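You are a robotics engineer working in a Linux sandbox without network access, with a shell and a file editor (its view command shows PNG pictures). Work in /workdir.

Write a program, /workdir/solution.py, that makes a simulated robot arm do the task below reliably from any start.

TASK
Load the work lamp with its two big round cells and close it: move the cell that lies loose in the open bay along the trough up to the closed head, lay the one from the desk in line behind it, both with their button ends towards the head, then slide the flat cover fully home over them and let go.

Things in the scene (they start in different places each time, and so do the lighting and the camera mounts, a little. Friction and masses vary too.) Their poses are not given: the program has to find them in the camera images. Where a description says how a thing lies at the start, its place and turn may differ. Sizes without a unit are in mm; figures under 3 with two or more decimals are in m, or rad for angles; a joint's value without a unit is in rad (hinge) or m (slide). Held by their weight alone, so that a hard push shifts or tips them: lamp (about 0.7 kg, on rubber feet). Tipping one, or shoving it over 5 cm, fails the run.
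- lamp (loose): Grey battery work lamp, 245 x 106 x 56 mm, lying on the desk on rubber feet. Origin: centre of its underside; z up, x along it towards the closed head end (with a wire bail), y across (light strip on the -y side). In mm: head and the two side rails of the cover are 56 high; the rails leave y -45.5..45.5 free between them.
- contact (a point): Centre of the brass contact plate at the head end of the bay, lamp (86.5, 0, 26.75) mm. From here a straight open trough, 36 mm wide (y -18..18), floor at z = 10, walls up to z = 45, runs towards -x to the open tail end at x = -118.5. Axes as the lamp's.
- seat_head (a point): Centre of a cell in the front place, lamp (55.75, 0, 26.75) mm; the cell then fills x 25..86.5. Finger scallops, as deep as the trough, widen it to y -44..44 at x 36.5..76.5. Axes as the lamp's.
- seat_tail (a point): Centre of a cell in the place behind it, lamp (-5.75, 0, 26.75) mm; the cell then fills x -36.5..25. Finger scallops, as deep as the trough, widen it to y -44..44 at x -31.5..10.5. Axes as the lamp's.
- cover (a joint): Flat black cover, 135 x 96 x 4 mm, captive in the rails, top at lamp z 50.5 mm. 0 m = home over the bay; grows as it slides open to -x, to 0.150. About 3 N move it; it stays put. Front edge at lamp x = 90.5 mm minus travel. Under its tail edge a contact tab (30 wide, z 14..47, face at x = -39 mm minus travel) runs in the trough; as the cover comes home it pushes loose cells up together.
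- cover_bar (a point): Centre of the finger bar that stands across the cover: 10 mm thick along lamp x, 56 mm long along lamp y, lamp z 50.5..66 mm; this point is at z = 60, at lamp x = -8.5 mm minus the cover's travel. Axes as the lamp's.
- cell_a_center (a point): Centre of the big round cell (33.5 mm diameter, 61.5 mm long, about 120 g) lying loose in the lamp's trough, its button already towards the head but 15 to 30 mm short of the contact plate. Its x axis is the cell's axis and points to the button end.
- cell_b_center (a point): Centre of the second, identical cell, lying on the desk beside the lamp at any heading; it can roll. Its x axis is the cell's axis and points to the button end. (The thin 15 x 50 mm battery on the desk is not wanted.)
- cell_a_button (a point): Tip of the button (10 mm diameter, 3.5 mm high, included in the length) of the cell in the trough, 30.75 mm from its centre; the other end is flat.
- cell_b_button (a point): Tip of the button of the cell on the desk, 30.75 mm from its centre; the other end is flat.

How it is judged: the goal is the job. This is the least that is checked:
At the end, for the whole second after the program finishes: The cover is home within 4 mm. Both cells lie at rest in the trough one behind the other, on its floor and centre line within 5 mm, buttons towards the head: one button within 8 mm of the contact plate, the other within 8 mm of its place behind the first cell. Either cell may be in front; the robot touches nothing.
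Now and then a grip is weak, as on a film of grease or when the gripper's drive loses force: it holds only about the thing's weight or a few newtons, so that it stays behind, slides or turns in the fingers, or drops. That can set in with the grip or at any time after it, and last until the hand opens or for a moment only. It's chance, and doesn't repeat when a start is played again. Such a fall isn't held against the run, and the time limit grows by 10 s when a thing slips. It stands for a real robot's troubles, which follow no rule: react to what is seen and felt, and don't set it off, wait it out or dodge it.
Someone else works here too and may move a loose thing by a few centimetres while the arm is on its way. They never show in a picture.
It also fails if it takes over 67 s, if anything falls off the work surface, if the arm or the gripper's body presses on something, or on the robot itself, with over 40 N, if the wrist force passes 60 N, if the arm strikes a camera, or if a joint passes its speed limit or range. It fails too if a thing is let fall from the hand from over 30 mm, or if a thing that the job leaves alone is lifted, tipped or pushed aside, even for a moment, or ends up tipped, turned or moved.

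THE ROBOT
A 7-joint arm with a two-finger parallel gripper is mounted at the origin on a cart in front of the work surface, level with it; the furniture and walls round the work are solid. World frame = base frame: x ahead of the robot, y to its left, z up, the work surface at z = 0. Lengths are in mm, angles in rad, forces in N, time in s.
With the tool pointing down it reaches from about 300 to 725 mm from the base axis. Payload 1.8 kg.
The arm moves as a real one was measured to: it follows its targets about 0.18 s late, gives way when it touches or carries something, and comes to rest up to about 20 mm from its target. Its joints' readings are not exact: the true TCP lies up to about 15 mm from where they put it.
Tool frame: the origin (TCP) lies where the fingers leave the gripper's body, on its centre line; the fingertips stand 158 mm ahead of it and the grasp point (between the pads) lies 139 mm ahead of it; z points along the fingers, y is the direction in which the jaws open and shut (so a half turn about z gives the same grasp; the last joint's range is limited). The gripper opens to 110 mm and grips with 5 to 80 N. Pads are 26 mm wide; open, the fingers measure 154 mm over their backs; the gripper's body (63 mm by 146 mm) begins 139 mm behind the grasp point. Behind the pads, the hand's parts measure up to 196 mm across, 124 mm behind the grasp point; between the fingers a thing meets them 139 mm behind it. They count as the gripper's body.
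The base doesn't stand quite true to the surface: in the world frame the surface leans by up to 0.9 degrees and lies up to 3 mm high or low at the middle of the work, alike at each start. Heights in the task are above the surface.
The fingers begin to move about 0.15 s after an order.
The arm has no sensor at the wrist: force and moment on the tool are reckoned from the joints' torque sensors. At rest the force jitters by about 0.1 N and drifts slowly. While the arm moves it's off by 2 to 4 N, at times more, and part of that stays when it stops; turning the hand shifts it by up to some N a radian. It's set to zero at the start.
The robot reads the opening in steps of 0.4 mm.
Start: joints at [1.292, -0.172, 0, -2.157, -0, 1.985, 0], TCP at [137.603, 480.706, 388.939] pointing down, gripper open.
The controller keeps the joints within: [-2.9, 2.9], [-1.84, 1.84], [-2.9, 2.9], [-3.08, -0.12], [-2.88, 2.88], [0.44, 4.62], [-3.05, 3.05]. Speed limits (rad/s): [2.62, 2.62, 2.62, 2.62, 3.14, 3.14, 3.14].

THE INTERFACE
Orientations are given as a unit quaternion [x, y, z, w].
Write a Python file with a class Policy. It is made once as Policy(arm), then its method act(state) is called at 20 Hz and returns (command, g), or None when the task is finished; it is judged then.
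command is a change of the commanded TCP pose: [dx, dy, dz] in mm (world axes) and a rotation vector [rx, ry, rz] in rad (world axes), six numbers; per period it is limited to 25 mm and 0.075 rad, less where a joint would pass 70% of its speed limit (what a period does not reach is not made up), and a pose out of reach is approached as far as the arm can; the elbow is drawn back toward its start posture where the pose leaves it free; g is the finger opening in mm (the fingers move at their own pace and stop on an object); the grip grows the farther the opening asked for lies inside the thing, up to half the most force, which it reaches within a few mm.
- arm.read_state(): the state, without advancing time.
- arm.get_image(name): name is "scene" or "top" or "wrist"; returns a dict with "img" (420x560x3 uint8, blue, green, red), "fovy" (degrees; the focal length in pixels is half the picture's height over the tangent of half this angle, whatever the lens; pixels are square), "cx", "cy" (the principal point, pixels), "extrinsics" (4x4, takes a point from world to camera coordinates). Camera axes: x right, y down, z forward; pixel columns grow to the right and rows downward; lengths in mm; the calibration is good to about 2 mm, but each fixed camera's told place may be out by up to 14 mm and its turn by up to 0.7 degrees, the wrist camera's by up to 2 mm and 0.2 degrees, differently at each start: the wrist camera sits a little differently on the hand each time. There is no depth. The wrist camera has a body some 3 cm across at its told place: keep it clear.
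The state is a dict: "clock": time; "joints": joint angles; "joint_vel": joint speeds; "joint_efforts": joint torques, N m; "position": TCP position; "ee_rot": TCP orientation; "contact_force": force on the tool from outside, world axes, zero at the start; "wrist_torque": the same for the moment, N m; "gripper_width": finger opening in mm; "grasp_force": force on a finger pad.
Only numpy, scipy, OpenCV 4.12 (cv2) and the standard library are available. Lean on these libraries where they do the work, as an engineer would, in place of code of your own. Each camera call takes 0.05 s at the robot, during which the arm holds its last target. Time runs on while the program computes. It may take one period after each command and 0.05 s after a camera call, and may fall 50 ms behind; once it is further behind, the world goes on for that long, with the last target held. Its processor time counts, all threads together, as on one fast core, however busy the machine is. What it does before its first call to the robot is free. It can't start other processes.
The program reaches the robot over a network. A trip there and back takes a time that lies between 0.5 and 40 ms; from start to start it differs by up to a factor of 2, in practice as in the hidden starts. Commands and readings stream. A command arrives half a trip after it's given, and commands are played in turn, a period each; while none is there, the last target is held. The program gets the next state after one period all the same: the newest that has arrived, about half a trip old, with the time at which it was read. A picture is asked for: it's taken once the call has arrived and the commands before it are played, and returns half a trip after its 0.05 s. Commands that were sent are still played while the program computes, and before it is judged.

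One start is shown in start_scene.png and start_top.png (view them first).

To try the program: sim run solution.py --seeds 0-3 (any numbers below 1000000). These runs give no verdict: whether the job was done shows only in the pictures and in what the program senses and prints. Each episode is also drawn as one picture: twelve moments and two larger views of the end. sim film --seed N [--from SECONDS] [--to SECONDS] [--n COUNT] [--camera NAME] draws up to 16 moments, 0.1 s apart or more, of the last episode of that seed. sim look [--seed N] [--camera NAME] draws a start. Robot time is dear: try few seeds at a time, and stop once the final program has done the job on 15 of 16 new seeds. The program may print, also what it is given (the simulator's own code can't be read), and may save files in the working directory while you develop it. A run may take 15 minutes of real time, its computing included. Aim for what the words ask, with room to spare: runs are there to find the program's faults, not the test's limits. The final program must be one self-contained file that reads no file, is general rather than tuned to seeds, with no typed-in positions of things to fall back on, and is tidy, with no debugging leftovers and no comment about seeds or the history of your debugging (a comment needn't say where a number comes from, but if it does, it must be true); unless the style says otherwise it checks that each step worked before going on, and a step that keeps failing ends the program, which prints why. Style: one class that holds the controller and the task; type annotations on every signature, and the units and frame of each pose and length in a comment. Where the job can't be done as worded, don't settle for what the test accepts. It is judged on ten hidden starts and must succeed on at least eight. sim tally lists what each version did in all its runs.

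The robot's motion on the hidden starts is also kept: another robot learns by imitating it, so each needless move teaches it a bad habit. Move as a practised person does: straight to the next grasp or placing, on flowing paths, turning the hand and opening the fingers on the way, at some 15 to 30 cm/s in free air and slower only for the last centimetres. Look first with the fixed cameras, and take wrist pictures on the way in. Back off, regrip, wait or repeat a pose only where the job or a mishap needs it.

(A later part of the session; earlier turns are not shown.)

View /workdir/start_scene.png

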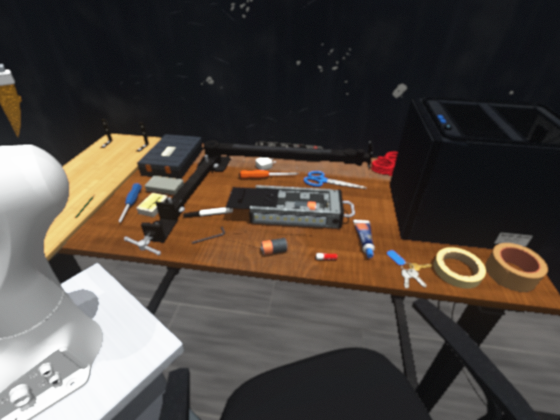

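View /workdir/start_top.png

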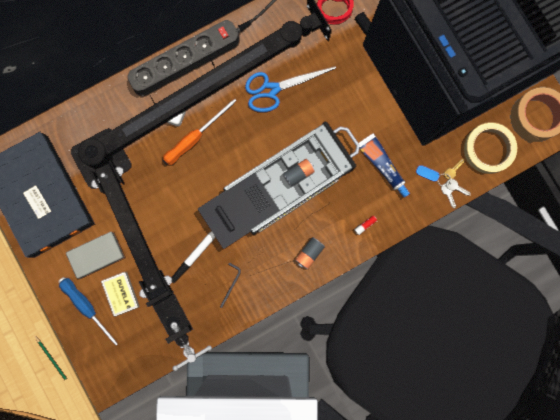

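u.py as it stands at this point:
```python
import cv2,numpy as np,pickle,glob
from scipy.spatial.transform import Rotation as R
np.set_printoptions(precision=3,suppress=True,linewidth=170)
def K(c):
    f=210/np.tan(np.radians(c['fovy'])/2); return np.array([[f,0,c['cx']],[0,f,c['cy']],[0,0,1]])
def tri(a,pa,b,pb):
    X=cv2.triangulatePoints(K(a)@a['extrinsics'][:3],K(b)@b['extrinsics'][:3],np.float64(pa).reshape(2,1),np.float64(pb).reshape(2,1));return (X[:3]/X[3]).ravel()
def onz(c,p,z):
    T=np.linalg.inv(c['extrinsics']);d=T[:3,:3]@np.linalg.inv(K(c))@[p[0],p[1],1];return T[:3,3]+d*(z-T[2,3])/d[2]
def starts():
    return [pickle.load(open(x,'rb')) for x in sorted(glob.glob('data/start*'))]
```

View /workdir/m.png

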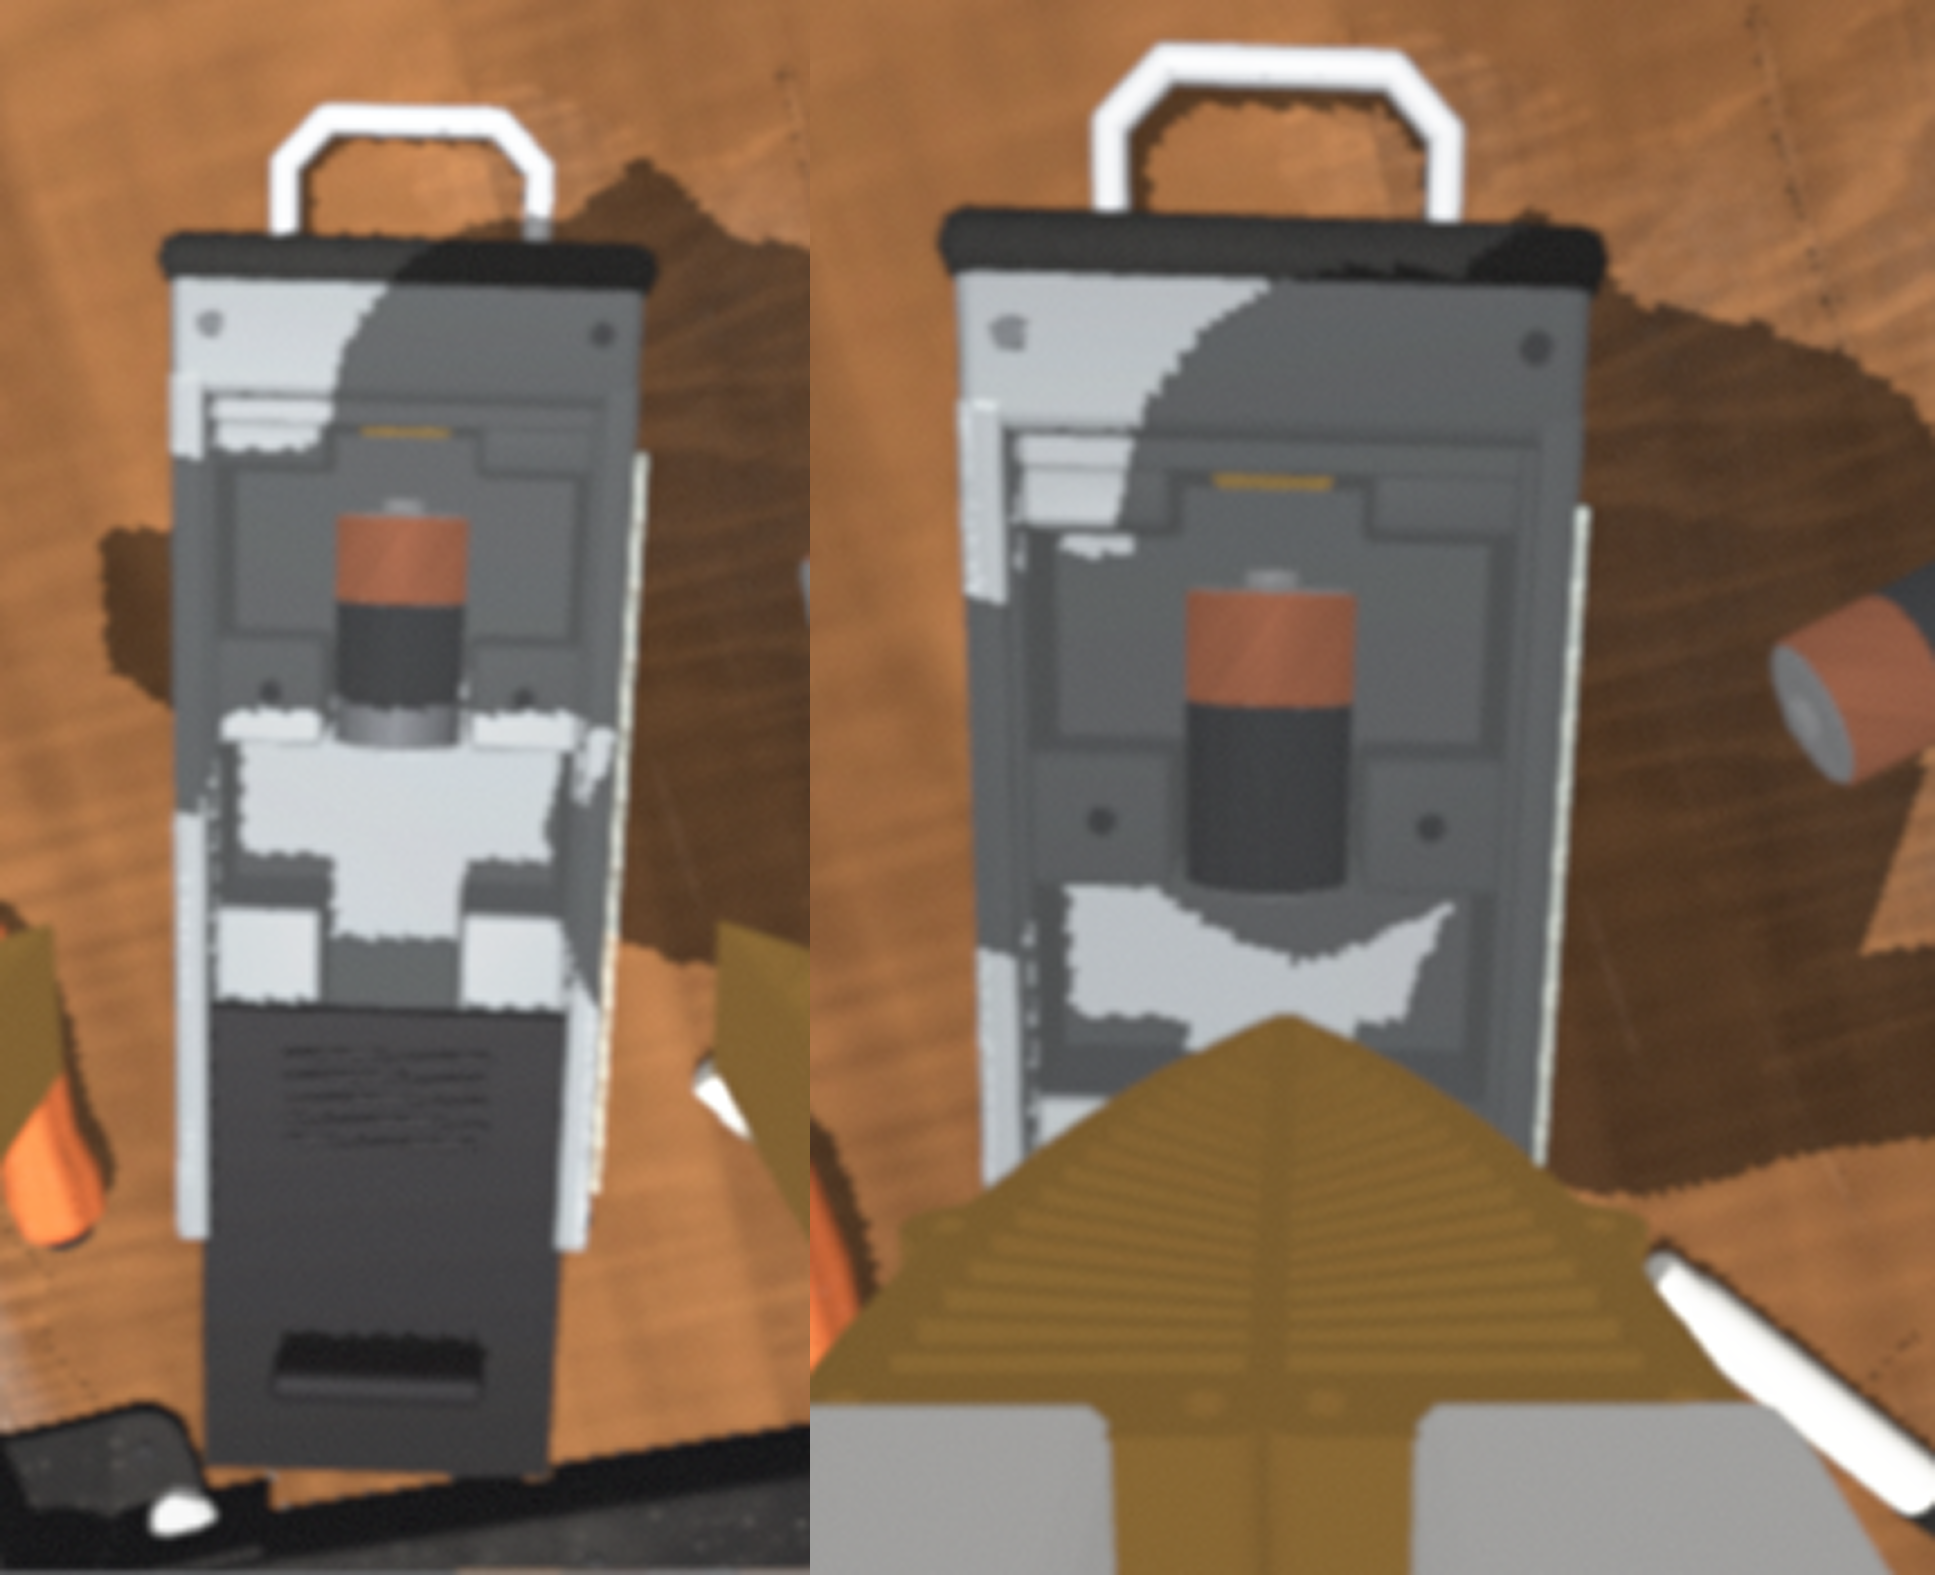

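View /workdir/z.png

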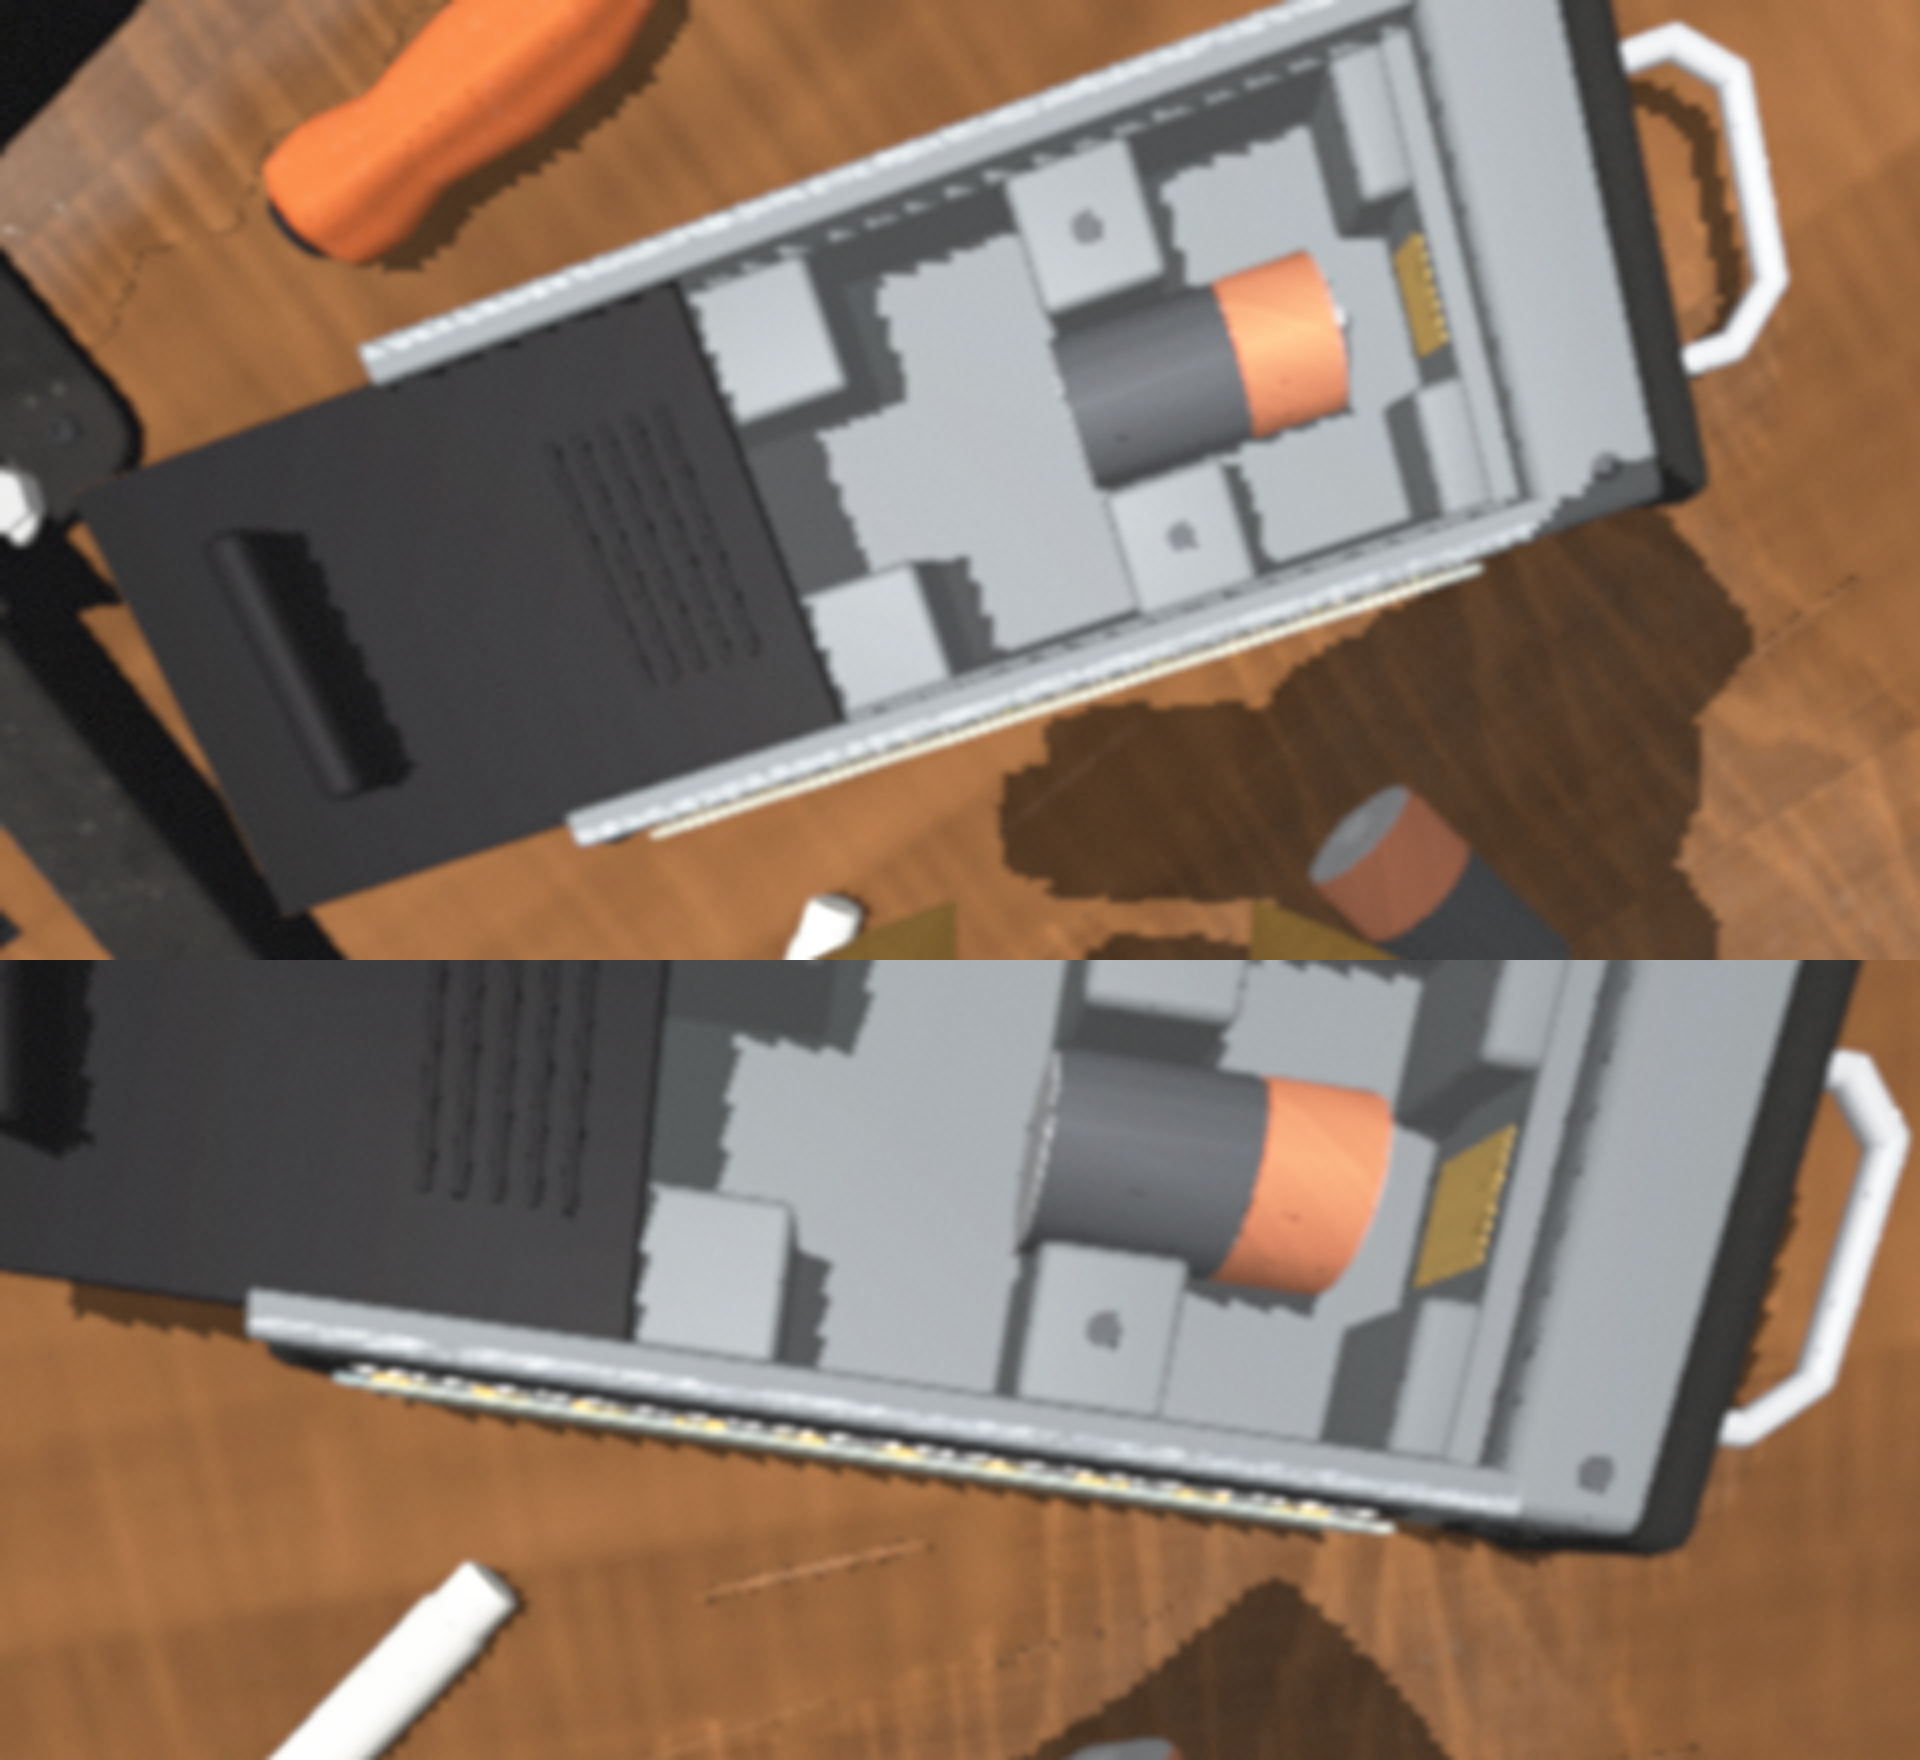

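```bash
cd /workdir; cat > r.py <<'E'
from u import *
from scipy.optimize import least_squares
log,pics=pickle.load(open('probe0.pkl','rb'))
W=[p[1] for p in pics]
# hand-picked pixels
a=lambda x,y:((x+.5)/4.5-.5+190,(y+.5)/4.5-.5+20)
b=lambda x,y:((x-810+.5)/4.5-.5+170,(y+.5)/4.5-.5)
c=lambda x,y:((x+.5)/4-.5,(y+.5)/4-.5)
d=lambda x,y:((x+.5)/4-.5+80,(y-960+.5)/4-.5)
obs={'sh+':{6:a(209,323),8:b(1009,332)},'sh-':{6:a(602,334),8:b(1536,348),11:c(1606,465),13:d(1596,1473)},
'sm+':{6:a(270,691),8:b(1100,821),11:c(1087,228)},'sm-':{6:a(524,698),8:b(1431,828),11:c(1182,537),13:d(1104,1329)},
'rail+in':{6:a(208,1240),11:c(375,385)},'rail-in':{6:a(556,1248),11:c(566,818),13:d(250,1288)},
'cov+':{6:a(205,1466),11:c(75,505)},'cov-':{6:a(549,1475),11:c(283,915)},
'cf+':{6:a(211,1002),11:c(678,283)},'cf-':{6:a(568,1012),11:c(845,722),13:d(637,1340)},
'bump+':{6:a(173,277),8:b(958,270)},'bump-':{6:a(645,294),8:b(1590,292),11:c(1660,495),13:d(1635,1530)},
'strip_h':{6:a(643,455),8:b(1583,508),11:c(1480,568),13:d(1392,1527)},'strip_t':{6:a(594,1192),11:c(652,835),13:d(335,1377)},
'blk+':{6:a(320,911),11:c(845,385)},'blk-':{6:a(464,916),11:c(912,565),13:d(792,1208)},
'bail+':{6:a(325,117),8:b(1167,61),11:c(1735,75),13:d(1892,1137)},'bail-':{6:a(500,122),8:b(1392,68),11:c(1772,280),13:d(1817,1378)}}
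P={}
for k,o in obs.items():
    f=lambda X:np.concatenate([(lambda q:q[:2]/q[2])(K(W[i])@W[i]['extrinsics'][:3]@np.r_[X,1])-p for i,p in o.items()])
    r=least_squares(f,[600,0,50]);P[k]=r.x;print(k,r.x,r.fun)
m=(P['sm+']+P['sm-'])/2; t=(P['rail+in']+P['rail-in'])/2
yaw=np.arctan2(*(m-t)[1::-1]);print(np.degrees(yaw));Rz=R.from_euler('z',yaw).as_matrix()
o=t-Rz@[-118.5,0,56];print(o)
for k in P: print(k,Rz.T@(P[k]-o))
E
python3 r.py
```

```text
sh+ [674.001 -95.661  27.783] [-0.528  0.389  0.401 -0.3  ]
sh- [ 581.04  -111.893   56.625] [ 0.703  0.888  0.764 -1.276 -0.641 -0.736 -0.26  -0.443]
sm+ [636.405 -13.44   41.957] [ 0.752  0.74   1.018 -1.44  -1.213 -1.049]
sm- [574.89  -27.678  44.196] [ 0.915  0.772  0.89  -1.363 -1.033 -0.978 -0.078 -0.236]
rail+in [620.101 137.963  36.594] [-0.011  0.095  0.058 -0.02 ]
rail-in [528.054 110.301  49.758] [ 1.3    0.974 -0.465 -1.47   0.393  0.444]
cov+ [604.314 223.866  16.791] [ 0.439  1.546  0.783 -0.735]
cov- [509.883 181.308  43.643] [ 1.03   1.367  0.558 -1.135]
cf+ [634.552  71.686  33.842] [-0.041  0.075  0.056  0.005]
cf- [543.452  46.254  50.232] [ 0.855  0.93  -0.116 -1.362  0.177  0.532]
bump+ [ 683.925 -103.065   32.469] [-0.654  0.489  0.493 -0.374]
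bump- [ 574.668 -122.088   57.857] [ 0.232  0.85   0.979 -0.984 -0.607 -1.124 -0.216 -0.025]
strip_h [562.918 -90.781  41.586] [ 0.564  0.56   0.856 -0.825 -0.725 -1.13  -0.138 -0.064]
strip_t [518.528 100.06   31.309] [ 1.018  0.606 -0.357 -1.179  0.23   0.358]
blk+ [612.182  41.004  29.111] [ 0.103 -0.119 -0.102 -0.035]
blk- [574.364  30.086  39.278] [ 1.2    0.052 -0.599 -1.203  0.095  0.385]
bail+ [ 655.253 -146.359   31.744] [ 0.812  1.079  0.175 -0.9   -0.862 -1.44   0.081  0.766]
bail- [ 615.872 -155.487   31.648] [ 0.104  0.856  0.746 -0.855 -0.589 -1.119 -0.121  0.312]
-77.69154581657314
[599.338   8.356 -12.824]
sh+ [117.542  50.772  40.607]
sh- [113.584 -43.512  69.449]
sm+ [29.196 31.568 54.781]
sm- [ 29.993 -31.568  57.02 ]
rail+in [-122.202   47.914   49.418]
rail-in [-114.798  -47.914   62.582]
cov+ [-209.496   50.802   29.614]
cov- [-188.046  -50.53    56.467]
cf+ [-54.368  47.904  46.666]
cf- [-48.941 -46.523  63.056]
bump+ [126.891  58.89   45.293]
bump- [122.186 -51.911  70.681]
strip_h [ 89.093 -56.717  54.41 ]
strip_t [-106.823  -59.404   44.132]
blk+ [-29.16   19.508  41.935]
blk- [-26.555 -19.768  52.102]
bail+ [163.078  21.649  44.567]
bail- [163.601 -18.774  44.471]
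```

```bash
cd /workdir; cat >> r.py <<'E'
print('-----')
names=dict(shx=110,shy=44,smx=24,smy=31,tx=-118.5,cf=-59.5,bx=119,by=52,s1=85,s2=-105,sy=-56,sz=42,bax=158,bay=18,baz=30,k1=0,fs=1)
def model(v):
    n=dict(zip(names,v));g=type('o',(),n)
    M={}
    for s,t in ((1,'+'),(-1,'-')):
        M['sh'+t]=[g.shx,s*g.shy,56];M['sm'+t]=[g.smx,s*g.smy,45];M['rail'+t+'in']=[g.tx,s*45.5,56];M['cov'+t]=[g.cf-135,s*48,50.5]
        M['cf'+t]=[g.cf,s*46,50.5];M['bump'+t]=[g.bx,s*g.by,56];M['blk'+t]=[-31.5,s*18,45];M['bail'+t]=[g.bax,s*g.bay,g.baz]
    M['strip_h']=[g.s1,g.sy,g.sz];M['strip_t']=[g.s2,g.sy,g.sz]
    return M,g
ids=[6,8,11,13]
def f(x,fix):
    M,g=model(x[24:]);r=[]
    for k,o in obs.items():
        for i,p in o.items():
            q=x[6*ids.index(i):][:6]
            X=R.from_euler('xyz',q[3:]).apply(M[k])+q[:3];c=W[i]['extrinsics'][:3]@np.r_[X,1];u=c[:2]/c[2];u=u*(1+g.k1*u@u)*g.fs
            r+=list((K(W[i])@np.r_[u,1])[:2]-p)
    r+=list((x[24:39]-np.array(list(names.values()))[:15])*.02)+[(g.fs-1)*1e3,g.k1*fix]
    return r
for fix in (0,1e4):
  x0=np.r_[np.tile([600,5,0,0,0,-1.35],4),list(names.values())]
  r=least_squares(f,x0,args=(fix,),loss='soft_l1');print(np.std(r.fun),dict(zip(names,r.x[24:].round(3).tolist())));q=r.x[:24].reshape(4,6).copy();q[:,3:]*=57.3;print(q)
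E
python3 r.py | sed -n '/-----/,$p'
```

```text
-----
0.4785503685834679 {'shx': 108.191, 'shy': 44.297, 'smx': 24.594, 'smy': 31.333, 'tx': -118.019, 'cf': -55.002, 'bx': 117.271, 'by': 52.748, 's1': 83.469, 's2': -109.155, 'sy': -57.032, 'sz': 40.977, 'bax': 157.474, 'bay': 20.148, 'baz': 32.735, 'k1': -0.001, 'fs': 1.0}
[[601.721   2.113  -0.733   0.599  -0.755 -77.294]
 [600.763   3.935   0.02    0.091  -0.527 -77.219]
 [598.585   2.358  -0.543  -0.647  -0.422 -77.04 ]
 [599.184   3.063  -0.252  -0.467  -0.228 -76.827]]
0.47952315281159485 {'shx': 108.182, 'shy': 44.295, 'smx': 24.603, 'smy': 31.329, 'tx': -118.028, 'cf': -55.002, 'bx': 117.256, 'by': 52.744, 's1': 83.466, 's2': -109.159, 'sy': -57.023, 'sz': 40.994, 'bax': 157.479, 'bay': 20.145, 'baz': 32.608, 'k1': -0.0, 'fs': 1.0}
[[601.719   2.112  -0.76    0.598  -0.764 -77.294]
 [600.758   3.941   0.008   0.088  -0.527 -77.219]
 [598.545   2.342  -0.611  -0.685  -0.446 -77.039]
 [599.148   3.045  -0.345  -0.492  -0.24  -76.831]]
```

```bash
cd /workdir; cat > idn.py <<'E'
from u import *
from scipy.optimize import least_squares
log,pics=pickle.load(open('probe0.pkl','rb'))
t=np.array([l[0]['clock'] for l in log]);P=np.array([l[0]['position'] for l in log]);C=np.array([l[1] for l in log])
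tt=np.arange(0,t[-1],.002)
# command k ramps over the period that ends at the next state
tk=np.c_[t[1:]-.05,t[1:]-1e-6].ravel();ck=np.stack([np.vstack([C[:1],C[:-2]]),C[:-1]],1).reshape(-1,3)
from scipy.signal import lsim
U=np.stack([np.interp(tt,tk,ck[:,i]) for i in range(3)],1)
def sim(x):
    o=[]
    for i in range(3):
        _,y,_=lsim(([1],np.polymul([x[1],1],[x[2],1])),U[:,i]-U[0,i],tt);o.append(np.interp(t-x[0],tt,y)+U[0,i])
    return np.stack(o,1)
r=least_squares(lambda x:(sim(x)-P).ravel(),[.05,.1,.05],bounds=(1e-3,1));print(r.x,np.std(r.fun))
E=P-sim(r.x);V=np.gradient(P,t,axis=0)
for i in list(range(20,75,1))+list(range(84,110)):print('%.2f'%t[i],V[i].round(0),E[i].round(1),log[i][0]['joint_vel'].round(2))
z=lambda i,a,b,c,d,k:cv2.resize(pics[i][1]['img'][a:b,c:d],None,fx=k,fy=k,interpolation=cv2.INTER_CUBIC)
cv2.imwrite('z.png',np.vstack([z(0+1,205,420,0,560,3),z(15,205,420,0,560,3)]))
w=pics[1][1];st=pics[1][2];T=np.eye(4);T[:3,:3]=R.from_quat(st['ee_rot']).as_matrix();T[:3,3]=st['position']
M=K(w)@(w['extrinsics']@T)[:3]
for X in [(13,55,158),(-13,55,158),(13,-55,158),(-13,-55,158),(8,55,158),(-8,55,158),(13,0,158),(0,0,139)]:
    q=M@np.r_[X,1];print(X,q[:2]/q[2])
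E
python3 idn.py
```

View /workdir/z.png

```text
[0.159 0.036 0.036] 4.100614037986693
1.16 [ 157. -146.  -14.] [ 4.2  7.2 -2.8] [-0.27 -0.21 -0.14 -0.25 -0.05  0.03  0.46]
1.21 [ 170. -162.  -14.] [ 4.9  7.  -2.6] [-0.3  -0.23 -0.15 -0.27 -0.06  0.04  0.5 ]
1.26 [ 183. -177.  -15.] [ 5.7  6.8 -2.3] [-0.33 -0.24 -0.16 -0.28 -0.07  0.04  0.53]
1.31 [ 194. -191.  -17.] [ 6.4  6.4 -2.1] [-0.37 -0.24 -0.17 -0.29 -0.08  0.05  0.56]
1.36 [ 205. -204.  -19.] [ 7.1  5.9 -1.8] [-0.4  -0.24 -0.18 -0.29 -0.09  0.05  0.59]
1.41 [ 215. -217.  -21.] [ 7.8  5.3 -1.6] [-0.43 -0.24 -0.19 -0.28 -0.09  0.05  0.61]
1.46 [ 224. -229.  -22.] [ 8.4  4.6 -1.4] [-0.46 -0.23 -0.19 -0.27 -0.1   0.06  0.64]
1.51 [ 232. -240.  -24.] [ 8.9  3.9 -1.2] [-0.49 -0.2  -0.2  -0.26 -0.1   0.06  0.65]
1.56 [ 238. -250.  -26.] [ 9.4  3.1 -1.1] [-0.52 -0.18 -0.21 -0.23 -0.11  0.07  0.67]
1.61 [ 244. -259.  -27.] [ 9.7  2.2 -0.9] [-0.55 -0.15 -0.22 -0.21 -0.11  0.07  0.68]
1.66 [ 248. -267.  -28.] [ 9.9  1.3 -0.8] [-0.57 -0.12 -0.23 -0.18 -0.11  0.08  0.69]
1.71 [ 252. -273.  -29.] [10.   0.4 -0.7] [-0.58 -0.08 -0.23 -0.15 -0.1   0.09  0.7 ]
1.76 [ 254. -278.  -29.] [10.  -0.5 -0.6] [-0.6  -0.04 -0.23 -0.11 -0.1   0.1   0.7 ]
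1.81 [ 254. -283.  -28.] [ 9.8 -1.4 -0.5] [-0.61  0.01 -0.24 -0.07 -0.09  0.1   0.69]
1.86 [ 249. -289.  -24.] [ 9.2 -2.4 -0.2] [-0.61  0.01 -0.24 -0.05 -0.08  0.11  0.69]
1.91 [ 244. -294.  -20.] [ 8.2 -3.5  0.4] [-0.6   0.03 -0.25 -0.02 -0.07  0.1   0.69]
1.96 [ 237. -295.  -22.] [ 6.9 -4.7  1.1] [-0.6   0.06 -0.25 -0.   -0.05  0.14  0.69]
2.01 [ 229. -296.  -31.] [ 5.2 -5.9  1.5] [-0.59  0.09 -0.24  0.   -0.03  0.17  0.69]
2.06 [ 222. -294.  -38.] [ 3.  -7.1  1.3] [-0.59  0.14 -0.24  0.03 -0.02  0.17  0.69]
2.11 [ 219. -287.  -39.] [ 0.6 -8.2  0.9] [-0.57  0.2  -0.23  0.09 -0.    0.15  0.7 ]
2.25 [ 201. -237.  -31.] [-5.  -9.7  0.6] [-0.47  0.35 -0.2   0.28  0.    0.09  0.54]
2.30 [ 173. -195.  -29.] [-7.2 -8.9  0.6] [-0.34  0.34 -0.17  0.26 -0.    0.04  0.27]
2.35 [ 143. -148.  -27.] [ -6.3 -10.3  -0. ] [-0.25  0.31 -0.11  0.24  0.    0.03  0.4 ]
2.40 [ 138. -129.  -22.] [ -3.5 -12.9  -0.8] [-0.24  0.31 -0.08  0.26 -0.    0.03  0.62]
2.45 [ 149. -135.  -18.] [ -3.7 -12.   -0.9] [-0.27  0.34 -0.07  0.3   0.01  0.04  0.7 ]
2.50 [ 163. -153.  -15.] [-5.8 -9.1 -0.5] [-0.31  0.37 -0.09  0.35  0.06  0.03  0.69]
2.64 [ 177. -185.  -20.] [-10.1  -4.2   1.2] [-0.35  0.46 -0.13  0.44  0.12  0.    0.4 ]
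2.69 [ 158. -168.  -25.] [-10.9  -3.9   1.3] [-0.28  0.41 -0.12  0.39  0.1   0.    0.17]
2.74 [ 131. -136.  -28.] [-9.2 -5.9  0.5] [-0.23  0.36 -0.09  0.32  0.12 -0.    0.26]
2.79 [ 121. -116.  -26.] [-6.2 -8.9 -0.5] [-0.22  0.34 -0.06  0.32  0.13  0.    0.41]
2.84 [ 123. -112.  -21.] [-5.7 -8.9 -1. ] [-0.23  0.35 -0.04  0.33  0.14  0.    0.47]
2.89 [ 129. -116.  -17.] [-6.6 -7.1 -1. ] [-0.25  0.36 -0.03  0.36  0.15  0.    0.48]
3.03 [ 124. -119.  -17.] [-8.5 -3.6 -0.3] [-0.26  0.37 -0.03  0.38  0.12 -0.    0.3 ]
3.08 [ 108. -104.  -20.] [-8.6 -3.2 -0.5] [-0.2   0.32 -0.03  0.31  0.09  0.    0.15]
3.13 [ 88. -81. -22.] [-7.3 -4.3 -1.2] [-0.15  0.27 -0.02  0.25  0.09 -0.    0.18]
3.18 [ 79. -66. -19.] [-5.2 -5.9 -2. ] [-0.15  0.24  0.    0.23  0.09 -0.    0.27]
3.23 [ 77. -62. -15.] [-4.5 -5.7 -2.5] [-0.14  0.23  0.    0.23  0.09 -0.    0.29]
3.28 [ 76. -63. -11.] [-4.8 -4.6 -2.6] [-0.14  0.22  0.    0.24  0.08 -0.    0.28]
3.43 [ 60. -59.  -9.] [-5.  -3.4 -2.5] [-0.13  0.18  0.    0.19  0.05  0.    0.13]
3.48 [ 49. -49.  -9.] [-4.7 -3.7 -2.6] [-0.1   0.14  0.    0.15  0.04  0.    0.07]
3.53 [ 37. -34.  -9.] [-3.8 -4.5 -3. ] [-0.08  0.11  0.01  0.12  0.03  0.    0.08]
3.58 [ 30. -23.  -7.] [-2.8 -5.2 -3.3] [-0.09  0.09  0.04  0.1   0.02 -0.    0.11]
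3.63 [ 26. -16.  -5.] [-2.5 -5.1 -3.5] [-0.1   0.08  0.07  0.09  0.01  0.    0.11]
3.68 [ 23. -11.  -3.] [-2.5 -4.5 -3.5] [-0.11  0.06  0.09  0.07  0.    0.    0.1 ]
3.73 [19. -8. -2.] [-2.5 -3.9 -3.5] [-0.12  0.05  0.1   0.06  0.    0.    0.08]
3.78 [15. -5. -1.] [-2.4 -3.4 -3.5] [-0.12  0.04  0.11  0.05  0.    0.    0.06]
3.83 [11. -3. -1.] [-2.3 -3.1 -3.5] [-0.12  0.02  0.11  0.03 -0.   -0.    0.04]
3.88 [ 7. -0. -0.] [-2.1 -2.9 -3.5] [-0.11  0.01  0.11  0.02  0.   -0.    0.03]
3.93 [ 4.  1. -0.] [-1.9 -2.7 -3.5] [-0.11  0.01  0.11  0.01 -0.   -0.    0.02]
3.98 [3. 2. 0.] [-1.8 -2.6 -3.5] [-0.1  -0.    0.11  0.    0.   -0.    0.02]
4.03 [ 2.  3. -0.] [-1.8 -2.4 -3.4] [-0.1  -0.    0.11  0.01  0.    0.    0.02]
4.08 [ 2.  3. -0.] [-1.7 -2.3 -3.5] [-0.1   0.    0.11  0.   -0.    0.    0.01]
4.13 [ 1.  3. -1.] [-1.6 -2.1 -3.5] [-0.1   0.    0.1   0.   -0.   -0.    0.01]
4.18 [ 1.  3. -1.] [-1.6 -2.  -3.5] [-0.1  -0.    0.1   0.   -0.   -0.    0.01]
4.23 [ 1.  2. -1.] [-1.5 -1.9 -3.6] [-0.09 -0.    0.1   0.    0.    0.    0.01]
4.73 [ 1.  1. -1.] [-1.1 -1.1 -4. ] [-0.08 -0.    0.08  0.   -0.   -0.    0.  ]
4.88 [ 0.  1. -0.] [-1.  -0.9 -4.1] [-0.07  0.    0.07  0.   -0.   -0.    0.  ]
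4.92 [ 0.  0. -0.] [-1.  -0.9 -4.1] [-0.04  0.    0.04  0.   -0.   -0.    0.  ]
4.97 [ 0.  0. -0.] [-1.  -0.9 -4.1] [-0.03 -0.    0.04  0.    0.   -0.    0.  ]
5.03 [ 0.  1. -1.] [-1.  -0.9 -4.2] [-0.05 -0.    0.05 -0.   -0.   -0.    0.01]
5.08 [-0.  1. -2.] [-1.  -0.8 -4.1] [-0.06  0.    0.06 -0.   -0.   -0.    0.  ]
5.12 [-0.  2. -5.] [-1.  -0.8 -3.8] [-0.07  0.01  0.07  0.    0.   -0.    0.  ]
5.17 [ -0.   1. -13.] [-1.  -0.7 -3.1] [-0.07  0.02  0.07  0.   -0.    0.    0.  ]
5.22 [ -0.   0. -26.] [-1.  -0.6 -2.1] [-0.07  0.04  0.07  0.   -0.   -0.    0.  ]
5.28 [ -1.  -0. -44.] [-1.  -0.6 -0.8] [-0.07  0.07  0.07 -0.   -0.   -0.   -0.  ]
5.42 [  2.  -2. -94.] [-1.1 -0.9  3. ] [-0.07  0.14  0.06 -0.06  0.    0.13  0.  ]
5.47 [  4.  -2. -99.] [-1.  -1.   4.1] [-0.04  0.15  0.04 -0.05 -0.    0.13 -0.  ]
5.52 [  6.  -2. -95.] [-0.8 -1.1  2.9] [-0.03  0.14  0.03 -0.05  0.    0.15 -0.  ]
5.57 [  9.  -1. -98.] [-0.4 -1.2  0.4] [-0.04  0.13  0.04 -0.08  0.    0.21 -0.  ]
5.62 [   7.   -0. -108.] [ 0.1 -1.2 -0.2] [-0.05  0.14  0.06 -0.11 -0.    0.26  0.  ]
5.67 [   4.   -0. -119.] [ 0.4 -1.2  0.3] [-0.06  0.14  0.07 -0.13 -0.    0.29 -0.  ]
5.72 [   0.   -1. -127.] [ 0.5 -1.2  0.9] [-0.06  0.16  0.07 -0.14 -0.    0.29 -0.  ]
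5.77 [  -2.   -1. -129.] [ 0.4 -1.3  1.1] [-0.06  0.16  0.07 -0.13  0.    0.28 -0.  ]
5.82 [  -3.   -1. -124.] [ 0.3 -1.3  0.8] [-0.06  0.16  0.07 -0.12 -0.    0.26 -0.  ]
5.87 [  -3.   -1. -111.] [ 0.1 -1.4  0.1] [-0.06  0.15  0.06 -0.09 -0.    0.21 -0.  ]
5.92 [ -2.  -1. -93.] [-0.  -1.4 -0.8] [-0.06  0.13  0.06 -0.06  0.    0.17  0.  ]
5.97 [ -0.  -0. -70.] [-0.1 -1.5 -1.7] [-0.06  0.11  0.06 -0.04 -0.    0.12  0.  ]
6.02 [  1.   0. -46.] [-0.  -1.5 -2.4] [-0.05  0.08  0.05 -0.01  0.    0.06  0.  ]
6.07 [  2.   1. -24.] [ 0.1 -1.5 -2.9] [-0.05  0.04  0.05 -0.    0.    0.03  0.  ]
6.12 [ 1.  1. -8.] [ 0.2 -1.4 -3. ] [-0.05  0.01  0.05  0.   -0.    0.01  0.  ]
6.17 [ 2.  0. -1.] [ 0.2 -1.4 -2.9] [-0.04  0.    0.05  0.    0.    0.01 -0.  ]
(13, 55, 158) [349.198 222.054]
(-13, 55, 158) [347.485 255.163]
(13, -55, 158) [200.401 222.001]
(-13, -55, 158) [202.389 255.126]
(8, 55, 158) [348.862 228.551]
(-8, 55, 158) [347.808 248.924]
(13, 0, 158) [274.816 222.027]
(0, 0, 139) [274.364 247.517]
```

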